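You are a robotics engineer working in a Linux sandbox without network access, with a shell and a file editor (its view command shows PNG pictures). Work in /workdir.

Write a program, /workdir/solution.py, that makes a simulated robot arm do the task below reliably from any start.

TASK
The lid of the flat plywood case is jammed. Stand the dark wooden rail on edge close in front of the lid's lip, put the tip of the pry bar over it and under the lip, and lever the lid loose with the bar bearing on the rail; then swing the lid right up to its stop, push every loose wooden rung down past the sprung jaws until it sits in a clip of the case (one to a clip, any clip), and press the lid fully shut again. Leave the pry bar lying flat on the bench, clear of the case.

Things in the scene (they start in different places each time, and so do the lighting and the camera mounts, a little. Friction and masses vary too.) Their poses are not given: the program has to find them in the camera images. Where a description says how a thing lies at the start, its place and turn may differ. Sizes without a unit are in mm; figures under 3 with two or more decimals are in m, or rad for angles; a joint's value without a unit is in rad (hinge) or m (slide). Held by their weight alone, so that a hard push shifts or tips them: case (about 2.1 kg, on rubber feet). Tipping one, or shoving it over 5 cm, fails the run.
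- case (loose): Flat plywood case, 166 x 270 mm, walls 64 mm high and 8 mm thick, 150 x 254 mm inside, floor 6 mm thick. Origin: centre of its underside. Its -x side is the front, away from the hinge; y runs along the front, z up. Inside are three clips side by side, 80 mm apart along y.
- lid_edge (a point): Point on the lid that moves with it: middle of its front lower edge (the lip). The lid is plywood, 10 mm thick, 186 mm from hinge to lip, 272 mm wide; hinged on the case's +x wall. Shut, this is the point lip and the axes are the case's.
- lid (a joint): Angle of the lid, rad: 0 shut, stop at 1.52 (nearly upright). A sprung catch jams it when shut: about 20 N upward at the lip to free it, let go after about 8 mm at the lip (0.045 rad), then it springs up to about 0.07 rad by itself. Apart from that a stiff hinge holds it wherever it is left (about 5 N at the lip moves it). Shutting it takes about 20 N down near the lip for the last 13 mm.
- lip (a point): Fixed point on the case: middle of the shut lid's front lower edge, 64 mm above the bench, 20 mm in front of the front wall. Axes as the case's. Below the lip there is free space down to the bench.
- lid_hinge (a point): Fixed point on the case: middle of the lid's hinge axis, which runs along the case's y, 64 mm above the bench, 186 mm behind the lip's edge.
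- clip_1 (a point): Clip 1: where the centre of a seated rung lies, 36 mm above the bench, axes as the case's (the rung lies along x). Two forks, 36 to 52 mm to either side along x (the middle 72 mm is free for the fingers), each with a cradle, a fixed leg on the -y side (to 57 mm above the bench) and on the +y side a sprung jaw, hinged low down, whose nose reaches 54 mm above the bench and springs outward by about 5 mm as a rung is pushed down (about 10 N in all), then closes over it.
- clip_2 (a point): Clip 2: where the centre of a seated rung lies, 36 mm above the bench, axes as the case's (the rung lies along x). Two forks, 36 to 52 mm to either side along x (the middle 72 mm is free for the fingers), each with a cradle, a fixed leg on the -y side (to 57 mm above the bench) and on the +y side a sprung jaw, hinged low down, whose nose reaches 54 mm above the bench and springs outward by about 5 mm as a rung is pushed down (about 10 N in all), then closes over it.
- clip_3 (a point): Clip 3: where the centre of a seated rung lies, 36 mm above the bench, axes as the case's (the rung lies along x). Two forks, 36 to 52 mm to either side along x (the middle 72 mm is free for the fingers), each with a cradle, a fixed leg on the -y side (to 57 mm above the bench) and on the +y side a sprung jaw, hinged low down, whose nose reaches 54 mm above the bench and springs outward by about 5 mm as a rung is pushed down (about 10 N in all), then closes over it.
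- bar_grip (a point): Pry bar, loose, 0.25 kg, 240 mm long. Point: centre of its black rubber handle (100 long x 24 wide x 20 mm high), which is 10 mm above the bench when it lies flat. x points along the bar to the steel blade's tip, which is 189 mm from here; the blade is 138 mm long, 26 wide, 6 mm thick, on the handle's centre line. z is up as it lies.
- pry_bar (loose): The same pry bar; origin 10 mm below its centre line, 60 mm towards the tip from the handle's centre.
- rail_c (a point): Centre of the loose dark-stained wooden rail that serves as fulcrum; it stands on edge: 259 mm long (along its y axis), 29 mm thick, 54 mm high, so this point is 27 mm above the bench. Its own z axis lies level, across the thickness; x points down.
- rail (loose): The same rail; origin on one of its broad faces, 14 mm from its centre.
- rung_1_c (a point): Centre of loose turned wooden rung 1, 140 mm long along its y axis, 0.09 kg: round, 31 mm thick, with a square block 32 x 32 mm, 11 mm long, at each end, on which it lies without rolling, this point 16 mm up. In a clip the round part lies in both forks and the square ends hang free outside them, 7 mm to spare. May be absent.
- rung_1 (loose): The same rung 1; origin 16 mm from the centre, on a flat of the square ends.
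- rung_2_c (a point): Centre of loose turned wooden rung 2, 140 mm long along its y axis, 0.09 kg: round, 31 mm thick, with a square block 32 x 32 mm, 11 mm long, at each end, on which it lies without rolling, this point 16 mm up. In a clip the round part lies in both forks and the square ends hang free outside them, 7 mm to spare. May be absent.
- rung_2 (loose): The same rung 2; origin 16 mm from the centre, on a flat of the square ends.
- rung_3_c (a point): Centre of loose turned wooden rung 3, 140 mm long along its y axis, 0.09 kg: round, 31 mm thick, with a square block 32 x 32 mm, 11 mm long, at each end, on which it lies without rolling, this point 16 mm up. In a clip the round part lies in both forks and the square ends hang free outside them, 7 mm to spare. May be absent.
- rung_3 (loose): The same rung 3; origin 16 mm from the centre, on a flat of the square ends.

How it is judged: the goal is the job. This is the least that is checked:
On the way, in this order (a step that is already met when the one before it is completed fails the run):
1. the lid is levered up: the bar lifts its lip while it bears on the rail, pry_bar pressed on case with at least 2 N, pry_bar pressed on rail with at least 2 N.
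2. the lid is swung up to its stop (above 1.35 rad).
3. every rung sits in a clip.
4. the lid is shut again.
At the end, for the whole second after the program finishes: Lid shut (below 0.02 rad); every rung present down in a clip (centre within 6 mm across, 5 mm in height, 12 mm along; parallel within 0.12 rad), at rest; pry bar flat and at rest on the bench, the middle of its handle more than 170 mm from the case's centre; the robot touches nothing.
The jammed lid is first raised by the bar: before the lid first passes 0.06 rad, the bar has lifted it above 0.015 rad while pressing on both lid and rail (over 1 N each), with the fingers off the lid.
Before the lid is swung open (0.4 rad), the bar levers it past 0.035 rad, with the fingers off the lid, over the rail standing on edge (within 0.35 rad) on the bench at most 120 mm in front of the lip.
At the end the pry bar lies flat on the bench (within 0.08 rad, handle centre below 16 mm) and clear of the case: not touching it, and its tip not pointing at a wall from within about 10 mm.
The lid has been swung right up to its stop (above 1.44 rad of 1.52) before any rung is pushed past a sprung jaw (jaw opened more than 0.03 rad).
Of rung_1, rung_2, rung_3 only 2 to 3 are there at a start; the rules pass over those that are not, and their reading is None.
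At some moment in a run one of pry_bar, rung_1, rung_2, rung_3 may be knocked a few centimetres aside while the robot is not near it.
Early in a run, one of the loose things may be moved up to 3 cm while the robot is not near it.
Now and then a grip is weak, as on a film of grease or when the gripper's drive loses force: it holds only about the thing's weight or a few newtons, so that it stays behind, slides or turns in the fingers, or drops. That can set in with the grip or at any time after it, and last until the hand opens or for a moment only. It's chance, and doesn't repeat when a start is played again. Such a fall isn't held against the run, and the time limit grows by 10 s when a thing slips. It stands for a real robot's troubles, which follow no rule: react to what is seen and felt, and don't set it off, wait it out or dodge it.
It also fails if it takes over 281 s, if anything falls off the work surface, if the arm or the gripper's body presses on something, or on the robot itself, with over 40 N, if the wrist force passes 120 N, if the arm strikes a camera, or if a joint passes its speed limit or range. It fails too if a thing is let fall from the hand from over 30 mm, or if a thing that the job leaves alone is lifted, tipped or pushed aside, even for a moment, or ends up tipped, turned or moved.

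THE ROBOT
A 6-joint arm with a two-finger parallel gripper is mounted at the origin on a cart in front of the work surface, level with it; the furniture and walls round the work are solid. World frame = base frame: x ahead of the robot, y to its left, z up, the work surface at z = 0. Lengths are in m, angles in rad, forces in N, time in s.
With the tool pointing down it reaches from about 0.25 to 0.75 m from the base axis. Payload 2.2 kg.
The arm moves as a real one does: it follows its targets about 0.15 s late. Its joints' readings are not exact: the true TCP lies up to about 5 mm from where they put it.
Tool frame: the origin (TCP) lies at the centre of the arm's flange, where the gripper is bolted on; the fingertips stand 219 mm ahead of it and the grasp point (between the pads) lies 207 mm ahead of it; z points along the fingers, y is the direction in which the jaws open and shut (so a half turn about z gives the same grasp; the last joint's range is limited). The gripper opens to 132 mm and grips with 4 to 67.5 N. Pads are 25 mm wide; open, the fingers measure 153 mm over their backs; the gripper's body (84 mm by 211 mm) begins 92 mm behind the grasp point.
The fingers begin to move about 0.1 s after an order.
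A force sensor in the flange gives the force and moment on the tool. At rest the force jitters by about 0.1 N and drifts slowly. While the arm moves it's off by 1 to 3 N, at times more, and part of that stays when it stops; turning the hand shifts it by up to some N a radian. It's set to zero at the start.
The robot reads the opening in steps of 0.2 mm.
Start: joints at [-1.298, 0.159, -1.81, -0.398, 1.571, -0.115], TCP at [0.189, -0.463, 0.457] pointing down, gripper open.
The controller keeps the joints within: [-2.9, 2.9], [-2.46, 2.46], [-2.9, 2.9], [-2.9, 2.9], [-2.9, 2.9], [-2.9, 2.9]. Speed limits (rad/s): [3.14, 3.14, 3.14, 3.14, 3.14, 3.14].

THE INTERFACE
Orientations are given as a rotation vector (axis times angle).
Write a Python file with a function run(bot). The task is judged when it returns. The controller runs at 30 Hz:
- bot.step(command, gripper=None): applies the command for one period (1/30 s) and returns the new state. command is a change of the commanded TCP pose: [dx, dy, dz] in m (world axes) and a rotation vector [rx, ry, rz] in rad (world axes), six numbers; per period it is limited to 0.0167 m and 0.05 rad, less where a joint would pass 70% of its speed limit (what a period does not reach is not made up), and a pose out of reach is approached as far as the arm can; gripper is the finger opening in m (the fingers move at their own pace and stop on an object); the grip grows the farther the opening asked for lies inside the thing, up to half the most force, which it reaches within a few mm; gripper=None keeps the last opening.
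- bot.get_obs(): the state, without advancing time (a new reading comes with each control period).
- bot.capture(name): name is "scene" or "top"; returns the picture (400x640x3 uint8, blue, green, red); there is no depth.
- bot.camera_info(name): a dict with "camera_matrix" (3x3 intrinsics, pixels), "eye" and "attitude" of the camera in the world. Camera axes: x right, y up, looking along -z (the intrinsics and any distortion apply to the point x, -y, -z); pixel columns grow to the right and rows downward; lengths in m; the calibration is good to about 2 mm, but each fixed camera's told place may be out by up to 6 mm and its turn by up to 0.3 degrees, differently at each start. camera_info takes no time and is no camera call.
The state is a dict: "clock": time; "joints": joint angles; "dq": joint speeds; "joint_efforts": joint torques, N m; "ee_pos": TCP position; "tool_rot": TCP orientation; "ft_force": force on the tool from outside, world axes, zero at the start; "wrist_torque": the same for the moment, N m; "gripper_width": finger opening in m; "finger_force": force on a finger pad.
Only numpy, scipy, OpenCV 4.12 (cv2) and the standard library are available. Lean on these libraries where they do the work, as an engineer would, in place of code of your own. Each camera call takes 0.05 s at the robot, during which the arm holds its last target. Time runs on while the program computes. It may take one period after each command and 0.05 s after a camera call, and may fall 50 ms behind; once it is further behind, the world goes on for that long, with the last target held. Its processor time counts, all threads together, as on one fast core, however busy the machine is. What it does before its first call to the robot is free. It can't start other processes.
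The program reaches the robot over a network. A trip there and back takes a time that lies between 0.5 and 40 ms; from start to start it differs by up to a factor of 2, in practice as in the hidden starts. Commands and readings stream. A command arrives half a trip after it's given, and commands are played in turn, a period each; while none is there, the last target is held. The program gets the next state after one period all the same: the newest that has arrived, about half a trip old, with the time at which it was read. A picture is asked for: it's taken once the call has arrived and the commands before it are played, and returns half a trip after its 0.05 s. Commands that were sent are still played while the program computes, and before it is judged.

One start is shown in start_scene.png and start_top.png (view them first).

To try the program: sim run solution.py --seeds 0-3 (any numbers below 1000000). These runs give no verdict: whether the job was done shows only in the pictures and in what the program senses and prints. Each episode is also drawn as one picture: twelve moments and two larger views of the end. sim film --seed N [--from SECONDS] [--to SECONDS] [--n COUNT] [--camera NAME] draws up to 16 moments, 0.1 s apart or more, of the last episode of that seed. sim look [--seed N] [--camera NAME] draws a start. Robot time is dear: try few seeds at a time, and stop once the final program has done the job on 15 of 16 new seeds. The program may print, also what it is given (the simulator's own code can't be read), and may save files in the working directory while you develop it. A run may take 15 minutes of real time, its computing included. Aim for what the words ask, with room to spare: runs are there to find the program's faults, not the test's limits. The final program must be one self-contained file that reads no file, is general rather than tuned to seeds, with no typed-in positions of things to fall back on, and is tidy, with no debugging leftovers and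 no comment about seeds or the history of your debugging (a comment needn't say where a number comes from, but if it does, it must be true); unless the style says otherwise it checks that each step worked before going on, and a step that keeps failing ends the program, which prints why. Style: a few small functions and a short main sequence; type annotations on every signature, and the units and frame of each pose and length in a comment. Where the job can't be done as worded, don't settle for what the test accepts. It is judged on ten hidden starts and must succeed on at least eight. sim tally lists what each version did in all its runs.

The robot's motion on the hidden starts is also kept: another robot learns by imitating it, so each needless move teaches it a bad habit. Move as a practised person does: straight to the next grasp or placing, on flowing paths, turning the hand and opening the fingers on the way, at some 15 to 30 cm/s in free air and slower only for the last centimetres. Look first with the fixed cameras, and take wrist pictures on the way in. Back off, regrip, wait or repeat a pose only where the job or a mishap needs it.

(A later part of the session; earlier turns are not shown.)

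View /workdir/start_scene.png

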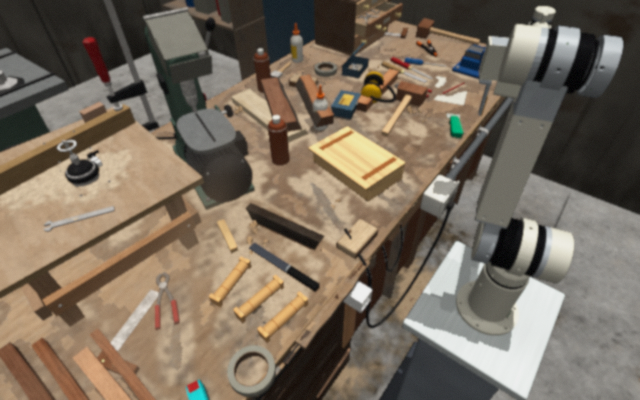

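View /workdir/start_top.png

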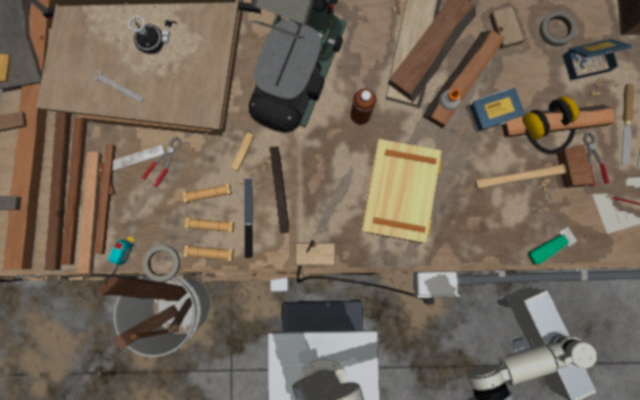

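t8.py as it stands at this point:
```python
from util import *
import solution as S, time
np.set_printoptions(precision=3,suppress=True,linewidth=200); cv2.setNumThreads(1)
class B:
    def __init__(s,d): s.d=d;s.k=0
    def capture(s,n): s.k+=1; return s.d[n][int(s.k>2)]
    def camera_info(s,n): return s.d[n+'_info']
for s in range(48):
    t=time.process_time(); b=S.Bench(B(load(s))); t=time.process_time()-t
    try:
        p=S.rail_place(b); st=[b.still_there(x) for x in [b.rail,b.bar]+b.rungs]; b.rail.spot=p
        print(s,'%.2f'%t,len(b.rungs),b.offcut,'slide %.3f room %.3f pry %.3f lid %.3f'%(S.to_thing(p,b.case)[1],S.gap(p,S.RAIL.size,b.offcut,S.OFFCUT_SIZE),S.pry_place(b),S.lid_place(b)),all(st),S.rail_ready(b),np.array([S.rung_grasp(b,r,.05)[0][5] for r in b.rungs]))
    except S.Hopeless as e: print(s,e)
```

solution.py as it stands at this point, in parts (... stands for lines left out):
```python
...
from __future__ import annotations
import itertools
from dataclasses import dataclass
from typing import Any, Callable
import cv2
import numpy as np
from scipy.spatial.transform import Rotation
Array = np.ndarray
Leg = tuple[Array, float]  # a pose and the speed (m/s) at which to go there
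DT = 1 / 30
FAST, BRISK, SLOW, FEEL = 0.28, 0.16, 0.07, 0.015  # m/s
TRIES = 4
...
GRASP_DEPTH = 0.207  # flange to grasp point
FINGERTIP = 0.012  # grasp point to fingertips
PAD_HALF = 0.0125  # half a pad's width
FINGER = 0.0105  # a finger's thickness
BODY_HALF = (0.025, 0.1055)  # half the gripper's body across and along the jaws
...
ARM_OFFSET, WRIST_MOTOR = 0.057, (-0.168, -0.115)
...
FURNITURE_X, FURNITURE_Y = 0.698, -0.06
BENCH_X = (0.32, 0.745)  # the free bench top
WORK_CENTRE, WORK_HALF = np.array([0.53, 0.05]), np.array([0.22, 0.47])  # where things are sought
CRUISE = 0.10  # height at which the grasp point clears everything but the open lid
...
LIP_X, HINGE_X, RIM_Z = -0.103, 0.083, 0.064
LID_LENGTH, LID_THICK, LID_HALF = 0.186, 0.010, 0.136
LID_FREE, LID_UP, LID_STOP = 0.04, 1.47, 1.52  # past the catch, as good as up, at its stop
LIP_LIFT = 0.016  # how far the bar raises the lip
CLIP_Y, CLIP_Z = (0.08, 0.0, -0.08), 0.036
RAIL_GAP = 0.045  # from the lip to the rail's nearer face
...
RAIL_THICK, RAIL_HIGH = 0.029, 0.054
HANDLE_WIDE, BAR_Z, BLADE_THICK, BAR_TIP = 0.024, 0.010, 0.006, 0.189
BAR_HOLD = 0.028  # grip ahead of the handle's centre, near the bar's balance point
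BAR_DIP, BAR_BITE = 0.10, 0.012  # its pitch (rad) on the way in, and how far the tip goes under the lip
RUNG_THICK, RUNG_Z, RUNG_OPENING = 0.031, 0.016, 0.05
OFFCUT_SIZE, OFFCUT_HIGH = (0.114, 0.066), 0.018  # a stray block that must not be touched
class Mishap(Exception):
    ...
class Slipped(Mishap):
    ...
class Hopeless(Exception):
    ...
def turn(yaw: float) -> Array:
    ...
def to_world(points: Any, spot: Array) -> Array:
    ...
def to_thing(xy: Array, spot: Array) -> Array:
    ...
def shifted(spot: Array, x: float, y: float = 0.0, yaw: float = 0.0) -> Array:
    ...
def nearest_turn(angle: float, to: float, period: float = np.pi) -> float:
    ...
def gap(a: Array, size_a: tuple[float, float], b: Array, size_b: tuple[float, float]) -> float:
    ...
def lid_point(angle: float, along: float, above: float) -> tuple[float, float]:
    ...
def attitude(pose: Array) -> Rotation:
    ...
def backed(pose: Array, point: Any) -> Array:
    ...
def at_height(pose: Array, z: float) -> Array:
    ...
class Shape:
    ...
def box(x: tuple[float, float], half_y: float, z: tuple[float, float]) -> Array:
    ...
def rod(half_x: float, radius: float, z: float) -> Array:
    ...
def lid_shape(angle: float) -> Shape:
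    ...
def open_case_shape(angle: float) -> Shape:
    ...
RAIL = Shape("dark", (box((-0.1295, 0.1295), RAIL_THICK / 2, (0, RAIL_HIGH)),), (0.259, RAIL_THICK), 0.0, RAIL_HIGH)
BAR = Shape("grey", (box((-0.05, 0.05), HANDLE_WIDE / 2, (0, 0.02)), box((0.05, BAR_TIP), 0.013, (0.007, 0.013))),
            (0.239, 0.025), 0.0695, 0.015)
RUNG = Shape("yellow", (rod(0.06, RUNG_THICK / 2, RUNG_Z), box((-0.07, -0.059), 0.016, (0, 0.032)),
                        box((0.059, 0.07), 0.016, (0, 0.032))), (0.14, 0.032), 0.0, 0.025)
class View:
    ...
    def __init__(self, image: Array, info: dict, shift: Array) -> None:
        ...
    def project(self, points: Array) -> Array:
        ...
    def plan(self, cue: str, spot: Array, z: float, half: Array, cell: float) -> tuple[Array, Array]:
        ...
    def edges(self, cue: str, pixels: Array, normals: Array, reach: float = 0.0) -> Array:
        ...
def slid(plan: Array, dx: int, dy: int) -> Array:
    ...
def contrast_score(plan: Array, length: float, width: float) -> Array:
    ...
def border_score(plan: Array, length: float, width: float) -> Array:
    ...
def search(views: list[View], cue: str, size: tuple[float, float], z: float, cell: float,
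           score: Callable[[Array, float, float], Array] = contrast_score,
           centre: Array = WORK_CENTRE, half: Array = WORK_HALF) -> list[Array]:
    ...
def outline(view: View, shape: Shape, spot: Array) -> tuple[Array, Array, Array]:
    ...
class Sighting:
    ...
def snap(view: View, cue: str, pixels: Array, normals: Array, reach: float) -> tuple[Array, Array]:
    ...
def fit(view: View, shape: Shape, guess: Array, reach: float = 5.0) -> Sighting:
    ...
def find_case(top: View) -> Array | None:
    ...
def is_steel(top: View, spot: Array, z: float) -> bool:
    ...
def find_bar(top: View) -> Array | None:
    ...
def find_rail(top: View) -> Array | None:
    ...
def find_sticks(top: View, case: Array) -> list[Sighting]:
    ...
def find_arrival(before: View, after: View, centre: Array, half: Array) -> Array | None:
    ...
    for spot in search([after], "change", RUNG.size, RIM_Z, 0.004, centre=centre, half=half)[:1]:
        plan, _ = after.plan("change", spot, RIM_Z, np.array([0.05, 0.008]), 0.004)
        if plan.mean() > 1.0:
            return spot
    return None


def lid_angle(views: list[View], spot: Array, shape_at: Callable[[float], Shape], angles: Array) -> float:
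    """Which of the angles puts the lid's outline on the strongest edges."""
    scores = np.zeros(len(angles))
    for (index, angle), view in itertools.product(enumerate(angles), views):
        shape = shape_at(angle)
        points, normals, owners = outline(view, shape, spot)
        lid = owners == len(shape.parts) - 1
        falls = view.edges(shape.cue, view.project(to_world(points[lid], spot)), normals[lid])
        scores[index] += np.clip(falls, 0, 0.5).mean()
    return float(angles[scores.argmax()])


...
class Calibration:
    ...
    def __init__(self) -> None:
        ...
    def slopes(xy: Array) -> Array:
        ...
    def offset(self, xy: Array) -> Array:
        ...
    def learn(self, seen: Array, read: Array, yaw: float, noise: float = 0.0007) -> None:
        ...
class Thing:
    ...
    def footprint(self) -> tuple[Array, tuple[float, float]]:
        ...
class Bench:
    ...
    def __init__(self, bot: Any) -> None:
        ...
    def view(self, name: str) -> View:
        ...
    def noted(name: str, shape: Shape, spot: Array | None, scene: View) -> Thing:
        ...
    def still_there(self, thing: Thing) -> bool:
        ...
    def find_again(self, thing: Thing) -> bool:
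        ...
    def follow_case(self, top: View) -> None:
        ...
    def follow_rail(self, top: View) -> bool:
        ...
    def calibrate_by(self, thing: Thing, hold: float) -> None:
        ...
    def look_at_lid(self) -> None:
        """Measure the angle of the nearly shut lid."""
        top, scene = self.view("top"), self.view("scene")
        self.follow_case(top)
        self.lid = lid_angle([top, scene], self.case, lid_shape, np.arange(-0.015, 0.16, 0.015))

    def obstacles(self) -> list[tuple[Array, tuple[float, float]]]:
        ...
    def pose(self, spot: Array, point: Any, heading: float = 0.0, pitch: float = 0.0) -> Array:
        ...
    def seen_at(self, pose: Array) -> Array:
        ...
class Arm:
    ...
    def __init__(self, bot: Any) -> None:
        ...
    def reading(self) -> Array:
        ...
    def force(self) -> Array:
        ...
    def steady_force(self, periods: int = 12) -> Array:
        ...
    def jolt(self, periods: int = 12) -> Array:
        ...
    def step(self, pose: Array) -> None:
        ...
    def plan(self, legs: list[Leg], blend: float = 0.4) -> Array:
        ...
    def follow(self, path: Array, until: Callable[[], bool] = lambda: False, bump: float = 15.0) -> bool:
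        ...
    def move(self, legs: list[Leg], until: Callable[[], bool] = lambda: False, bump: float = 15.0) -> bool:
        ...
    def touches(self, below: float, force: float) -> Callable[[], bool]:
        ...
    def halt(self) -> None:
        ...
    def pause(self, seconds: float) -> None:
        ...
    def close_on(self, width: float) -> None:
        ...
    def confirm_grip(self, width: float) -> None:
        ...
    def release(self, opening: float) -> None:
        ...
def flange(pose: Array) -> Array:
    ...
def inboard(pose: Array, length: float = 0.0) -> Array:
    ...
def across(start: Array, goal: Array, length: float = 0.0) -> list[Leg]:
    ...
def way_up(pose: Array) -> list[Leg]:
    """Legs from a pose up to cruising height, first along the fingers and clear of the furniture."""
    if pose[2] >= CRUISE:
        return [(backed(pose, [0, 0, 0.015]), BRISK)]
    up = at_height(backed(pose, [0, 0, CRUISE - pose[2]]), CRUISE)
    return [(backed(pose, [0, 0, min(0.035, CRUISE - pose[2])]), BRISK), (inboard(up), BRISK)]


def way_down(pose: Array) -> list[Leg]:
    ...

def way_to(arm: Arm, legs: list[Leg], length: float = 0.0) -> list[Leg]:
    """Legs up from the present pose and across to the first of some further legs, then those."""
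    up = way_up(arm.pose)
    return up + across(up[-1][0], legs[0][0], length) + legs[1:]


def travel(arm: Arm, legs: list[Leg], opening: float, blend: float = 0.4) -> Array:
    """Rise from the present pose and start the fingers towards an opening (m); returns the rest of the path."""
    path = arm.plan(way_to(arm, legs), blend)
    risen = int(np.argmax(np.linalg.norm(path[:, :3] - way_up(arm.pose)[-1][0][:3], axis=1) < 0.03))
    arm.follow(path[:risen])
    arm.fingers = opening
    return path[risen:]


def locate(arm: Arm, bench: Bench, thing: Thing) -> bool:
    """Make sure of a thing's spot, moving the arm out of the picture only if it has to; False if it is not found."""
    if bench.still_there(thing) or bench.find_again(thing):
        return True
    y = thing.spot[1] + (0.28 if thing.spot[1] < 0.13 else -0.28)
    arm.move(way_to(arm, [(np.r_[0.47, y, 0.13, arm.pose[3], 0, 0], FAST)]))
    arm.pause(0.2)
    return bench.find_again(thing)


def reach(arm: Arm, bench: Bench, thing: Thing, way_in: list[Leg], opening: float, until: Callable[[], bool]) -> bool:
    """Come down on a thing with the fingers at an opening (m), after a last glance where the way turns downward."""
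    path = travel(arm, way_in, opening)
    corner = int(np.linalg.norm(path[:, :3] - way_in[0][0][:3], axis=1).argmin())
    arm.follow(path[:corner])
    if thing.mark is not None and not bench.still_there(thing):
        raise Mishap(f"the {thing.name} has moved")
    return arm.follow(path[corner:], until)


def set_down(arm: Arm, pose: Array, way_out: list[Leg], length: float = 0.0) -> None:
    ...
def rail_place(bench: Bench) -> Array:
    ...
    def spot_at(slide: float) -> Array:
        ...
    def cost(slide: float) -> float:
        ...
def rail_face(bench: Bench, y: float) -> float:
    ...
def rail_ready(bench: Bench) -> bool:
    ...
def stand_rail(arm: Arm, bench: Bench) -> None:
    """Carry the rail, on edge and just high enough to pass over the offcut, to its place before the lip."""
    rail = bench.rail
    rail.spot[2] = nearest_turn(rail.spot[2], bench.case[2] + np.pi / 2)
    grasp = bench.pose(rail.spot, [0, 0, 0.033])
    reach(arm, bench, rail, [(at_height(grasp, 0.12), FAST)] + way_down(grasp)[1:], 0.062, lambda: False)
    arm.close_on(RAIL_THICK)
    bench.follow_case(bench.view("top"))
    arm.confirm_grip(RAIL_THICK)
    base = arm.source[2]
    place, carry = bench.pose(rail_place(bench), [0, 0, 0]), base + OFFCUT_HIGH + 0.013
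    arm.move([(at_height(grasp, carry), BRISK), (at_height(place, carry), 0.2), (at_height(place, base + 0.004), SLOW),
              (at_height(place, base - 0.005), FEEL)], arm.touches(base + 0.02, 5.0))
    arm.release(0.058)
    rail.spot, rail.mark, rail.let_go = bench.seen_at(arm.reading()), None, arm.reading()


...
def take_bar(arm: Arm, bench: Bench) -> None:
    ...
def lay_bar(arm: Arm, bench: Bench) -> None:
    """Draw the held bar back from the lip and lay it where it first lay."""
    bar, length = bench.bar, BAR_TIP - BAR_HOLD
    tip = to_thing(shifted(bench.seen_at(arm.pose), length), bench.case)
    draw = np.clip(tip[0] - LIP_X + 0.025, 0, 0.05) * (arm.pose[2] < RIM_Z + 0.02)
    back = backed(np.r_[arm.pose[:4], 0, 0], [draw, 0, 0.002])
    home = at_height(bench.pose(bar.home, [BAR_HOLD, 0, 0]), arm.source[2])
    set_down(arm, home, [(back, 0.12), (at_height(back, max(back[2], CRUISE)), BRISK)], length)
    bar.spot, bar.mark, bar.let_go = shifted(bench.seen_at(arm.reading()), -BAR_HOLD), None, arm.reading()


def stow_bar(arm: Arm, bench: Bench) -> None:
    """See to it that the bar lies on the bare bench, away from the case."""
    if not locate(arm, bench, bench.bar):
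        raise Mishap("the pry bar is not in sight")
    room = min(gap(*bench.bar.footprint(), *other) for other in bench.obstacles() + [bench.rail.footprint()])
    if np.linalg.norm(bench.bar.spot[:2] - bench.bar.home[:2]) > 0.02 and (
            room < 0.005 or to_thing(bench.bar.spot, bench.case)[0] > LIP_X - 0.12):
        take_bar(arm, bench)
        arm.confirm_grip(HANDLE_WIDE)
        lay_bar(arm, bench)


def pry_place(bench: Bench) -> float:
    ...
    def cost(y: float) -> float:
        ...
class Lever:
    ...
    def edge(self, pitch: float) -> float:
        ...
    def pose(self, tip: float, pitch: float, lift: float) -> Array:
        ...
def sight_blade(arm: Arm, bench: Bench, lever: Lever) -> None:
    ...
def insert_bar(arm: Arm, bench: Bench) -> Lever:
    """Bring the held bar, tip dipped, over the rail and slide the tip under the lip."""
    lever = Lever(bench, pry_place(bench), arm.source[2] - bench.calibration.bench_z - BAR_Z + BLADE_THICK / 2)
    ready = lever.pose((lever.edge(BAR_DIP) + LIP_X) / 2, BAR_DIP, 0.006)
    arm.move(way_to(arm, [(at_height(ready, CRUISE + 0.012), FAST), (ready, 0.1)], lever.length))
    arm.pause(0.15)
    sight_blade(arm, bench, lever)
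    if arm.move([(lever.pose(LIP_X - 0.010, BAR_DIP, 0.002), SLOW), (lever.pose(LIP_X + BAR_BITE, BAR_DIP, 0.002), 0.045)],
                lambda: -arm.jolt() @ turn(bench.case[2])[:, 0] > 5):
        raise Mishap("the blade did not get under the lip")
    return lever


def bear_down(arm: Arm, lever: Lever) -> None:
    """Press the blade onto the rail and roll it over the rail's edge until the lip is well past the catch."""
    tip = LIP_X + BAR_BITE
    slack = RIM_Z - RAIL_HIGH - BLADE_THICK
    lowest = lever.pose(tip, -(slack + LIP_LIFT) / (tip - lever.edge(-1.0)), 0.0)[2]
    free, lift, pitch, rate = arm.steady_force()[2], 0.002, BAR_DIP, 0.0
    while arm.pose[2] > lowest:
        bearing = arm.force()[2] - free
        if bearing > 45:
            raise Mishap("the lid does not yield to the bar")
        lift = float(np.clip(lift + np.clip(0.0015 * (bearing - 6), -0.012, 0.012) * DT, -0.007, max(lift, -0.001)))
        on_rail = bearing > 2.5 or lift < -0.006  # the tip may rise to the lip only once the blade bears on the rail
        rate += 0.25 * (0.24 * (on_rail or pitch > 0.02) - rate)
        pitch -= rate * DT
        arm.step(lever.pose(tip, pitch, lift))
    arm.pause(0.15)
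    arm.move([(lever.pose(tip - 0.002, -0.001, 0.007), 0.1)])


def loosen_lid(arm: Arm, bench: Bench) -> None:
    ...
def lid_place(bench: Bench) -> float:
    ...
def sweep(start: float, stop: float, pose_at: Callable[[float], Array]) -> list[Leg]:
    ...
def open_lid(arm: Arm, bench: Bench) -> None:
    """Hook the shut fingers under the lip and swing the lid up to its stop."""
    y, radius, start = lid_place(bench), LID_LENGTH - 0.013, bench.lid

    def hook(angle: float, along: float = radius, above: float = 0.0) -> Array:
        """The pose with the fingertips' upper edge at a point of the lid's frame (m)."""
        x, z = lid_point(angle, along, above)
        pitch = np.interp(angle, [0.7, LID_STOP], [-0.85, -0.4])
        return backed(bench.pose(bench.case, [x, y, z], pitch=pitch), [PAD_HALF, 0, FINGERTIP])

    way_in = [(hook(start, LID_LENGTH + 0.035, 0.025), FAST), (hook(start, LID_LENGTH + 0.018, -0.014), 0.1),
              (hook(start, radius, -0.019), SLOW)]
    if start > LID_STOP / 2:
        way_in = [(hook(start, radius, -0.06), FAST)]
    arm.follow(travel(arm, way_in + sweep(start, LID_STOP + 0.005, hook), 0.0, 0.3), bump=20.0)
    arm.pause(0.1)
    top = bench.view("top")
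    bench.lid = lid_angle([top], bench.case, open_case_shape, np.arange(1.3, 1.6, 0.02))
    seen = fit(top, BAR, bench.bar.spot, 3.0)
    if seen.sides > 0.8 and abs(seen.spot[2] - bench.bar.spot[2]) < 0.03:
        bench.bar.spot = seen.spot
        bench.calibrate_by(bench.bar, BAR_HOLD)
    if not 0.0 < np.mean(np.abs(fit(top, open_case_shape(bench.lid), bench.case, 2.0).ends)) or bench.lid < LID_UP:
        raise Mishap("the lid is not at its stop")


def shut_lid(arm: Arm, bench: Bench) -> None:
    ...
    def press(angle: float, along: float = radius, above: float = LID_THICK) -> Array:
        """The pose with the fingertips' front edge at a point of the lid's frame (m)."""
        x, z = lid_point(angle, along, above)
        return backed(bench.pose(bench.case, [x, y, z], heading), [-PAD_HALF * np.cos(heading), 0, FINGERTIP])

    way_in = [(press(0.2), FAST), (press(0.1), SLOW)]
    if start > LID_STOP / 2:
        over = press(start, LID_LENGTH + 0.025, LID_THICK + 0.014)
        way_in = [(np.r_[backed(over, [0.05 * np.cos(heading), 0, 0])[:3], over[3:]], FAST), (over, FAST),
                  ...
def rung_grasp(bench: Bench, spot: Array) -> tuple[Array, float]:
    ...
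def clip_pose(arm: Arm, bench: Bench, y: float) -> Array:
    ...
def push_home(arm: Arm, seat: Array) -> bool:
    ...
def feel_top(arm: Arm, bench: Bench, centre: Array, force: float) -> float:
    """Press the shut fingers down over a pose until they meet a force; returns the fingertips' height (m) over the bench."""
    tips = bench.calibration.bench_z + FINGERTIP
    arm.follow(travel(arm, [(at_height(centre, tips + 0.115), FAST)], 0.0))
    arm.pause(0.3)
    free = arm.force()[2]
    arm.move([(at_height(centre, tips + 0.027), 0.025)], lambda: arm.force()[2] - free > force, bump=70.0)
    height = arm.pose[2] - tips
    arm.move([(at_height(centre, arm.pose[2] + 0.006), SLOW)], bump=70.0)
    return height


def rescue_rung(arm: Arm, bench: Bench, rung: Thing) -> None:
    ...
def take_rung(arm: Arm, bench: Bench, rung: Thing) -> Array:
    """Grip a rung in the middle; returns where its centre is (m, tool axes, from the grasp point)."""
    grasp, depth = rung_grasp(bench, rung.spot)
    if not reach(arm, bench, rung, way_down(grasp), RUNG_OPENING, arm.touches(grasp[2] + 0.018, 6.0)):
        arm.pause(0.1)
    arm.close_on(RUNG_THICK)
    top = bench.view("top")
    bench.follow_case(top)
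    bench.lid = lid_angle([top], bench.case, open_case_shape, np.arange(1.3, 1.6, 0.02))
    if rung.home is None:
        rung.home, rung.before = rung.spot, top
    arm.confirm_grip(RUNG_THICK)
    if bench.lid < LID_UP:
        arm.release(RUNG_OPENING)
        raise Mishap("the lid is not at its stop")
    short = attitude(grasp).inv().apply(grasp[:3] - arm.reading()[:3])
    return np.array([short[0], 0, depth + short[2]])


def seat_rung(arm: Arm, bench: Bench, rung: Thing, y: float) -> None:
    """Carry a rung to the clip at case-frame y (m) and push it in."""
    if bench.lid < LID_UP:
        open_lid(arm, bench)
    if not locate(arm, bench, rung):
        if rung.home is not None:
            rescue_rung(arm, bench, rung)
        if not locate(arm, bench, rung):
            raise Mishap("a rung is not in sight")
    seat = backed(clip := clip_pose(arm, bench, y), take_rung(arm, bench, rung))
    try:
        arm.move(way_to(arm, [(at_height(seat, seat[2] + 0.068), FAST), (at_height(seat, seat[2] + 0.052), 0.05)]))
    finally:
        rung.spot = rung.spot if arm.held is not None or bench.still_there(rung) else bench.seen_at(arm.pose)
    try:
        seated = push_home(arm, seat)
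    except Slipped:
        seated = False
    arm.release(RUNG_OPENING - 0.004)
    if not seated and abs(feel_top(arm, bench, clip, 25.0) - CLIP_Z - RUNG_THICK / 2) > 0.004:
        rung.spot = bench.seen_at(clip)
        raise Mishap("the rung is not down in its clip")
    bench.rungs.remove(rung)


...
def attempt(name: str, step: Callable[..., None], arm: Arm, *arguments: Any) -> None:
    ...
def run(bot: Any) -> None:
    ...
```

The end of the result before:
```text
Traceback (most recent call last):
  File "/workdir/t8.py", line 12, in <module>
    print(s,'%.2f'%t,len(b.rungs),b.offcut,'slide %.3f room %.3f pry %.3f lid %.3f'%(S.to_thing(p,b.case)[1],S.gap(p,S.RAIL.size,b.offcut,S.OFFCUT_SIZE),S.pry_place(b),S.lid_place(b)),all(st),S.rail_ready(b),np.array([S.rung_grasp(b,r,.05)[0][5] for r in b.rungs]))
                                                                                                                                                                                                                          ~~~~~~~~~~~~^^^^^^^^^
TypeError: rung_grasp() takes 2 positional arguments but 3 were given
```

```bash
cd /workdir; cat > ed.py <<'E'
def edit(pairs,fn='solution.py'):
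    t=open(fn).read()
    for a,b in pairs:
        assert t.count(a)==1,(t.count(a),a)
        t=t.replace(a,b)
    open(fn,'w').write(t)
E
python3 - <<'E'
from ed import edit
edit([
('''    seat = backed(clip := clip_pose(arm, bench, y), take_rung(arm, bench, rung))
    try:
        arm.move(way_to(arm, [(at_height(seat, seat[2] + 0.068), FAST), (at_height(seat, seat[2] + 0.052), 0.05)]))
    finally:
        rung.spot = rung.spot if arm.held is not None or bench.still_there(rung) else bench.seen_at(arm.pose)
''','''    centre = take_rung(arm, bench, rung)
    clip = clip_pose(arm, bench, y)
    seat = backed(clip, centre)
    arm.move(way_to(arm, [(at_height(seat, seat[2] + 0.068), FAST), (at_height(seat, seat[2] + 0.053), 0.05)]))
'''),
('''- CLIP_Z - RUNG_THICK / 2) > 0.004:
        rung.spot = bench.seen_at(clip)
''','''- CLIP_Z - RUNG_THICK / 2) > 0.005:
'''),
('''    y = thing.spot[1] + (0.28 if thing.spot[1] < 0.13 else -0.28)
''','''    y = max(arm.pose[1] + 0.28, 0.24) if arm.pose[1] < 0.13 else min(arm.pose[1] - 0.28, 0.0)
'''),
('''    if np.linalg.norm(bench.bar.spot[:2] - bench.bar.home[:2]) > 0.02 and (
            room < 0.005 or to_thing(bench.bar.spot, bench.case)[0] > LIP_X - 0.12):
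        take_bar(arm, bench)
        arm.confirm_grip(HANDLE_WIDE)
        lay_bar(arm, bench)
''','''    clear = min(gap(*bench.bar.footprint(), bench.case, (-2 * LIP_X, 2 * LID_HALF)) - 0.03,
                np.linalg.norm(bench.bar.spot[:2] - bench.case[:2]) - 0.19)
    if clear < 0 or (room < -0.005 and np.linalg.norm(bench.bar.spot[:2] - bench.bar.home[:2]) > 0.015):
        take_bar(arm, bench)
        arm.confirm_grip(HANDLE_WIDE)
        lay_bar(arm, bench)
        arm.move(way_up(arm.pose))
'''),
('''    draw = np.clip(tip[0] - LIP_X + 0.025, 0, 0.05) * (arm.pose[2] < RIM_Z + 0.02)
    back = backed(np.r_[arm.pose[:4], 0, 0], [draw, 0, 0.002])
    home = at_height(bench.pose(bar.home, [BAR_HOLD, 0, 0]), arm.source[2])
    set_down(arm, home, [(back, 0.12), (at_height(back, max(back[2], CRUISE)), BRISK)], length)
''','''    level = np.r_[arm.pose[:2], max(arm.pose[2], arm.source[2] + RAIL_HIGH), arm.pose[3], 0, 0]
    back = backed(level, [np.clip(tip[0] - LIP_X + 0.03, 0, 0.05), 0, 0.002])
    home = at_height(bench.pose(bar.home, [BAR_HOLD, 0, 0]), arm.source[2])
    set_down(arm, home, [(level, 0.1), (back, 0.12), (at_height(back, max(back[2], CRUISE)), BRISK)], length)
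'''),
('''    arm.pause(0.15)
    arm.move([(lever.pose(tip - 0.002, -0.001, 0.007), 0.1)])
''','''    arm.pause(0.1)
'''),
('''        return [(backed(pose, [0, 0, 0.015]), BRISK)]
''','''        return [(pose, BRISK)]
'''),
('''    risen = int(np.argmax(np.linalg.norm(path[:, :3] - way_up(arm.pose)[-1][0][:3], axis=1) < 0.03))
''','''    risen = passing(path, way_up(arm.pose)[-1][0])
'''),
('''    corner = int(np.linalg.norm(path[:, :3] - way_in[0][0][:3], axis=1).argmin())
''','''    corner = passing(path, way_in[0][0])
'''),
('''def travel(''','''def passing(path: Array, pose: Array) -> int:
    """The period in which a path comes nearest to a pose."""
    return int(np.linalg.norm(path[:, :3] - pose[:3], axis=1).argmin())


def travel('''),
('backed(over, [0.05 * np.cos(heading), 0, 0])[:3], over[3:]], FAST)','backed(over, [0.065 * np.cos(heading), 0, 0])[:3], over[3:]], FAST)'),
('(np.r_[backed(over, [0.065 * np.cos(heading), 0, 0])[:3], over[3:]], FAST)','(backed(over, [0.065 * np.cos(heading), 0, 0]), FAST)'),
('tips + 0.027), 0.025)','tips + 0.027), 0.02)'),
('''    bench.lid = lid_angle([top], bench.case, open_case_shape, np.arange(1.3, 1.6, 0.02))
    seen = fit''','''    bench.look_at_open_lid(top)
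    seen = fit'''),
('''    if not 0.0 < np.mean(np.abs(fit(top, open_case_shape(bench.lid), bench.case, 2.0).ends)) or bench.lid < LID_UP:''','''    if bench.lid < LID_UP:'''),
('''    bench.lid = lid_angle([top], bench.case, open_case_shape, np.arange(1.3, 1.6, 0.02))
    if rung.home''','''    bench.look_at_open_lid(top)
    if rung.home'''),
('''lid_shape, np.arange(-0.015, 0.16, 0.015))

    def obstacles''','''lid_shape, np.arange(-0.015, 0.16, 0.015))[0]

    def look_at_open_lid(self, top: View) -> None:
        """Measure the angle of the lid, which ought to stand upright."""
        angle, strength = lid_angle([top], self.case, open_case_shape, np.arange(1.3, 1.59, 0.02))
        print("open", angle, strength)
        if strength < 0.05:
            angle, _ = lid_angle([top], self.case, lid_shape, np.arange(0.06, 1.3, 0.03))
        self.lid = min(angle, LID_STOP)

    def obstacles'''),
('''angles: Array) -> float:
    """Which of the angles puts the lid's outline on the strongest edges."""''','''angles: Array) -> tuple[float, float]:
    """Which of the angles puts the lid's outline on the strongest edges, and their strength."""'''),
("    return float(angles[scores.argmax()])","    return float(angles[scores.argmax()]), float(scores.max())"),
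('''    rail = bench.rail
    rail.spot[2]''','''    rail = bench.rail
    rail_place(bench)  # gives up before the rail is touched if there is no room
    rail.spot[2]'''),
])
E
sed -i 's/S.rung_grasp(b,r,.05)/S.rung_grasp(b,r.spot)/; s/all(st),/all(st),len(b.strays),"fing %.3f"%min(S.gap(S.shifted(b.bar.spot,.028),(.025,.073),*o) for o in b.obstacles()),/' t8.py; python3 t8.py | cut -c1-150
```

```text
0 0.64 2 [ 0.381 -0.026 -1.484] slide 0.000 room 0.049 pry -0.040 lid -0.016 True 1 fing 0.020 True [0. 0.]
1 0.64 2 [ 0.404 -0.022 -1.571] slide 0.065 room 0.026 pry -0.000 lid -0.000 True 1 fing 0.083 True [0.    0.047]
2 0.45 2 [ 0.395 -0.047 -1.571] slide 0.000 room 0.027 pry -0.020 lid -0.003 True 1 fing 0.013 True [0. 0.]
3 0.40 2 [ 0.385 -0.054  1.396] slide 0.000 room 0.026 pry -0.000 lid -0.000 True 1 fing 0.043 True [0. 0.]
4 0.52 3 [ 0.378 -0.057 -1.396] slide 0.000 room 0.059 pry -0.040 lid -0.025 True 1 fing 0.102 True [0.108 0.    0.   ]
5 0.40 2 [ 0.37  -0.029  1.484] slide 0.000 room 0.049 pry -0.010 lid -0.002 True 1 fing 0.030 True [0. 0.]
6 0.61 2 [ 0.382 -0.063 -1.309] slide 0.015 room 0.025 pry -0.000 lid -0.000 True 1 fing 0.073 True [0.    0.239]
7 0.59 2 [0.375 0.    1.484] slide 0.010 room 0.025 pry -0.000 lid -0.000 True 1 fing 0.081 True [0.    0.022]
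8 0.60 2 [ 0.376 -0.027 -1.484] slide 0.070 room 0.026 pry -0.000 lid -0.000 True 3 fing 0.034 True [0. 0.]
9 0.55 3 [ 0.424 -0.032  1.484] slide 0.065 room 0.024 pry -0.000 lid -0.000 True 1 fing 0.045 True [0.    0.    0.172]
10 a stray block lies where the rail would have to stand
11 0.55 2 [ 0.387 -0.022 -1.222] slide 0.000 room 0.025 pry -0.030 lid -0.009 True 1 fing 0.035 True [0. 0.]
12 0.57 3 [ 0.385 -0.074  1.309] slide 0.000 room 0.031 pry -0.030 lid -0.015 True 1 fing 0.047 True [0.    0.057 0.   ]
13 0.54 3 [ 0.409 -0.003 -1.309] slide 0.040 room 0.025 pry -0.000 lid -0.000 True 1 fing 0.049 True [0.    0.    0.113]
14 0.47 2 [ 0.403 -0.047 -1.484] slide 0.075 room 0.024 pry -0.000 lid -0.000 True 1 fing 0.007 True [0. 0.]
15 0.37 2 [ 0.375 -0.022 -1.484] slide 0.000 room 0.031 pry -0.010 lid -0.000 True 1 fing 0.032 True [0. 0.]
16 0.37 2 [ 0.413 -0.077 -1.309] slide 0.055 room 0.023 pry -0.000 lid -0.000 True 1 fing 0.024 True [0. 0.]
17 0.38 2 [ 0.38  -0.05  -1.396] slide 0.000 room 0.030 pry -0.000 lid -0.000 True 1 fing 0.098 True [0.02 0.  ]
18 0.38 2 [ 0.398  0.005 -1.484] slide 0.000 room 0.023 pry -0.000 lid -0.000 True 1 fing 0.053 True [0.    0.076]
19 0.44 2 [ 0.405 -0.071  1.309] slide 0.000 room 0.039 pry -0.060 lid -0.037 True 1 fing 0.045 True [0. 0.]
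20 0.39 2 [ 0.358 -0.003 -1.484] slide 0.000 room 0.039 pry -0.000 lid -0.000 True 1 fing 0.082 True [0.094 0.   ]
21 0.41 3 [ 0.396 -0.01  -1.222] slide 0.025 room 0.025 pry -0.000 lid -0.000 True 1 fing 0.043 True [0.    0.229 0.   ]
22 0.39 3 [ 0.392 -0.04  -1.571] slide 0.095 room 0.027 pry 0.010 lid -0.000 True 2 fing 0.010 True [0.   0.09 0.  ]
23 0.40 3 [ 0.391 -0.06  -1.309] slide 0.000 room 0.039 pry -0.040 lid -0.026 True 1 fing 0.059 True [0.    0.152 0.   ]
24 0.39 3 [ 0.388 -0.048  1.396] slide 0.015 room 0.026 pry -0.000 lid -0.000 True 1 fing 0.008 True [0.    0.149 0.   ]
25 0.58 3 [ 0.394  0.018 -1.396] slide 0.035 room 0.023 pry -0.000 lid -0.000 True 1 fing 0.061 True [0.171 0.    0.   ]
26 0.39 3 [ 0.387 -0.031 -1.484] slide 0.000 room 0.028 pry -0.000 lid -0.000 True 1 fing 0.017 True [0.    0.064 0.   ]
27 0.54 2 [ 0.421 -0.086 -1.396] slide 0.050 room 0.020 pry -0.000 lid -0.000 True 1 fing 0.021 True [0. 0.]
28 0.51 2 [ 0.415  0.008 -1.396] slide 0.030 room 0.027 pry -0.020 lid -0.006 True 1 fing 0.013 True [0.    0.078]
29 0.53 2 [ 0.398 -0.047  1.396] slide 0.010 room 0.026 pry -0.000 lid -0.000 True 1 fing 0.083 True [0.   0.23]
30 0.62 2 [ 0.412 -0.036 -1.309] slide 0.000 room 0.018 pry -0.000 lid -0.000 True 1 fing 0.043 True [0. 0.]
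31 0.42 2 [ 0.398 -0.035 -1.571] slide 0.050 room 0.024 pry -0.000 lid -0.000 True 1 fing 0.069 True [0.   0.03]
32 0.49 2 [ 0.401 -0.003 -1.134] slide 0.000 room 0.017 pry -0.000 lid -0.000 True 1 fing 0.074 True [0.    0.024]
33 0.38 2 [ 0.395 -0.03  -1.571] slide 0.000 room 0.037 pry -0.020 lid -0.010 True 1 fing 0.010 True [0.   0.12]
34 0.42 2 [ 0.373 -0.03  -1.484] slide 0.100 room 0.023 pry 0.020 lid -0.000 True 1 fing 0.064 True [0. 0.]
35 0.39 3 [ 0.417 -0.037  1.484] slide 0.000 room 0.035 pry -0.000 lid -0.000 True 1 fing -0.001 True [0.145 0.    0.   ]
36 0.45 2 [ 0.377 -0.064 -1.571] slide 0.055 room 0.026 pry -0.000 lid -0.000 True 1 fing 0.081 True [0.   0.05]
37 0.39 3 [ 0.371 -0.038 -1.571] slide 0.035 room 0.024 pry -0.000 lid -0.000 True 1 fing 0.026 True [0.161 0.    0.   ]
38 0.39 3 [ 0.416 -0.033  1.396] slide 0.000 room 0.045 pry -0.000 lid -0.000 True 1 fing 0.017 True [0.   0.09 0.  ]
39 0.40 3 [ 0.39  -0.05   1.396] slide 0.000 room 0.039 pry -0.020 lid -0.007 True 1 fing 0.026 True [0.    0.017 0.   ]
40 0.38 3 [ 0.356  0.01  -1.484] slide 0.000 room 0.082 pry -0.040 lid -0.021 True 1 fing 0.037 True [0. 0. 0.]
41 0.47 2 [ 0.403 -0.058 -1.484] slide 0.070 room 0.026 pry -0.000 lid -0.000 True 2 fing 0.058 True [0. 0.]
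42 0.43 2 [ 0.375 -0.046  1.484] slide 0.000 room 0.041 pry -0.000 lid -0.000 True 1 fing 0.055 True [0. 0.]
43 0.38 3 [ 0.374 -0.025 -1.484] slide 0.000 room 0.039 pry -0.000 lid -0.000 True 2 fing 0.038 True [0.    0.    0.067]
44 a stray block lies where the rail would have to stand
45 0.43 3 [ 0.413 -0.018 -1.222] slide 0.050 room 0.022 pry -0.000 lid -0.000 True 1 fing 0.053 True [0. 0. 0.]
46 0.58 3 [ 0.377 -0.025 -1.571] slide 0.000 room 0.067 pry -0.000 lid -0.000 True 1 fing 0.023 True [0.109 0.    0.   ]
47 0.38 3 [ 0.38  -0.021 -1.484] slide 0.000 room 0.055 pry -0.040 lid -0.021 True 1 fing 0.055 True [0. 0. 0.]
```

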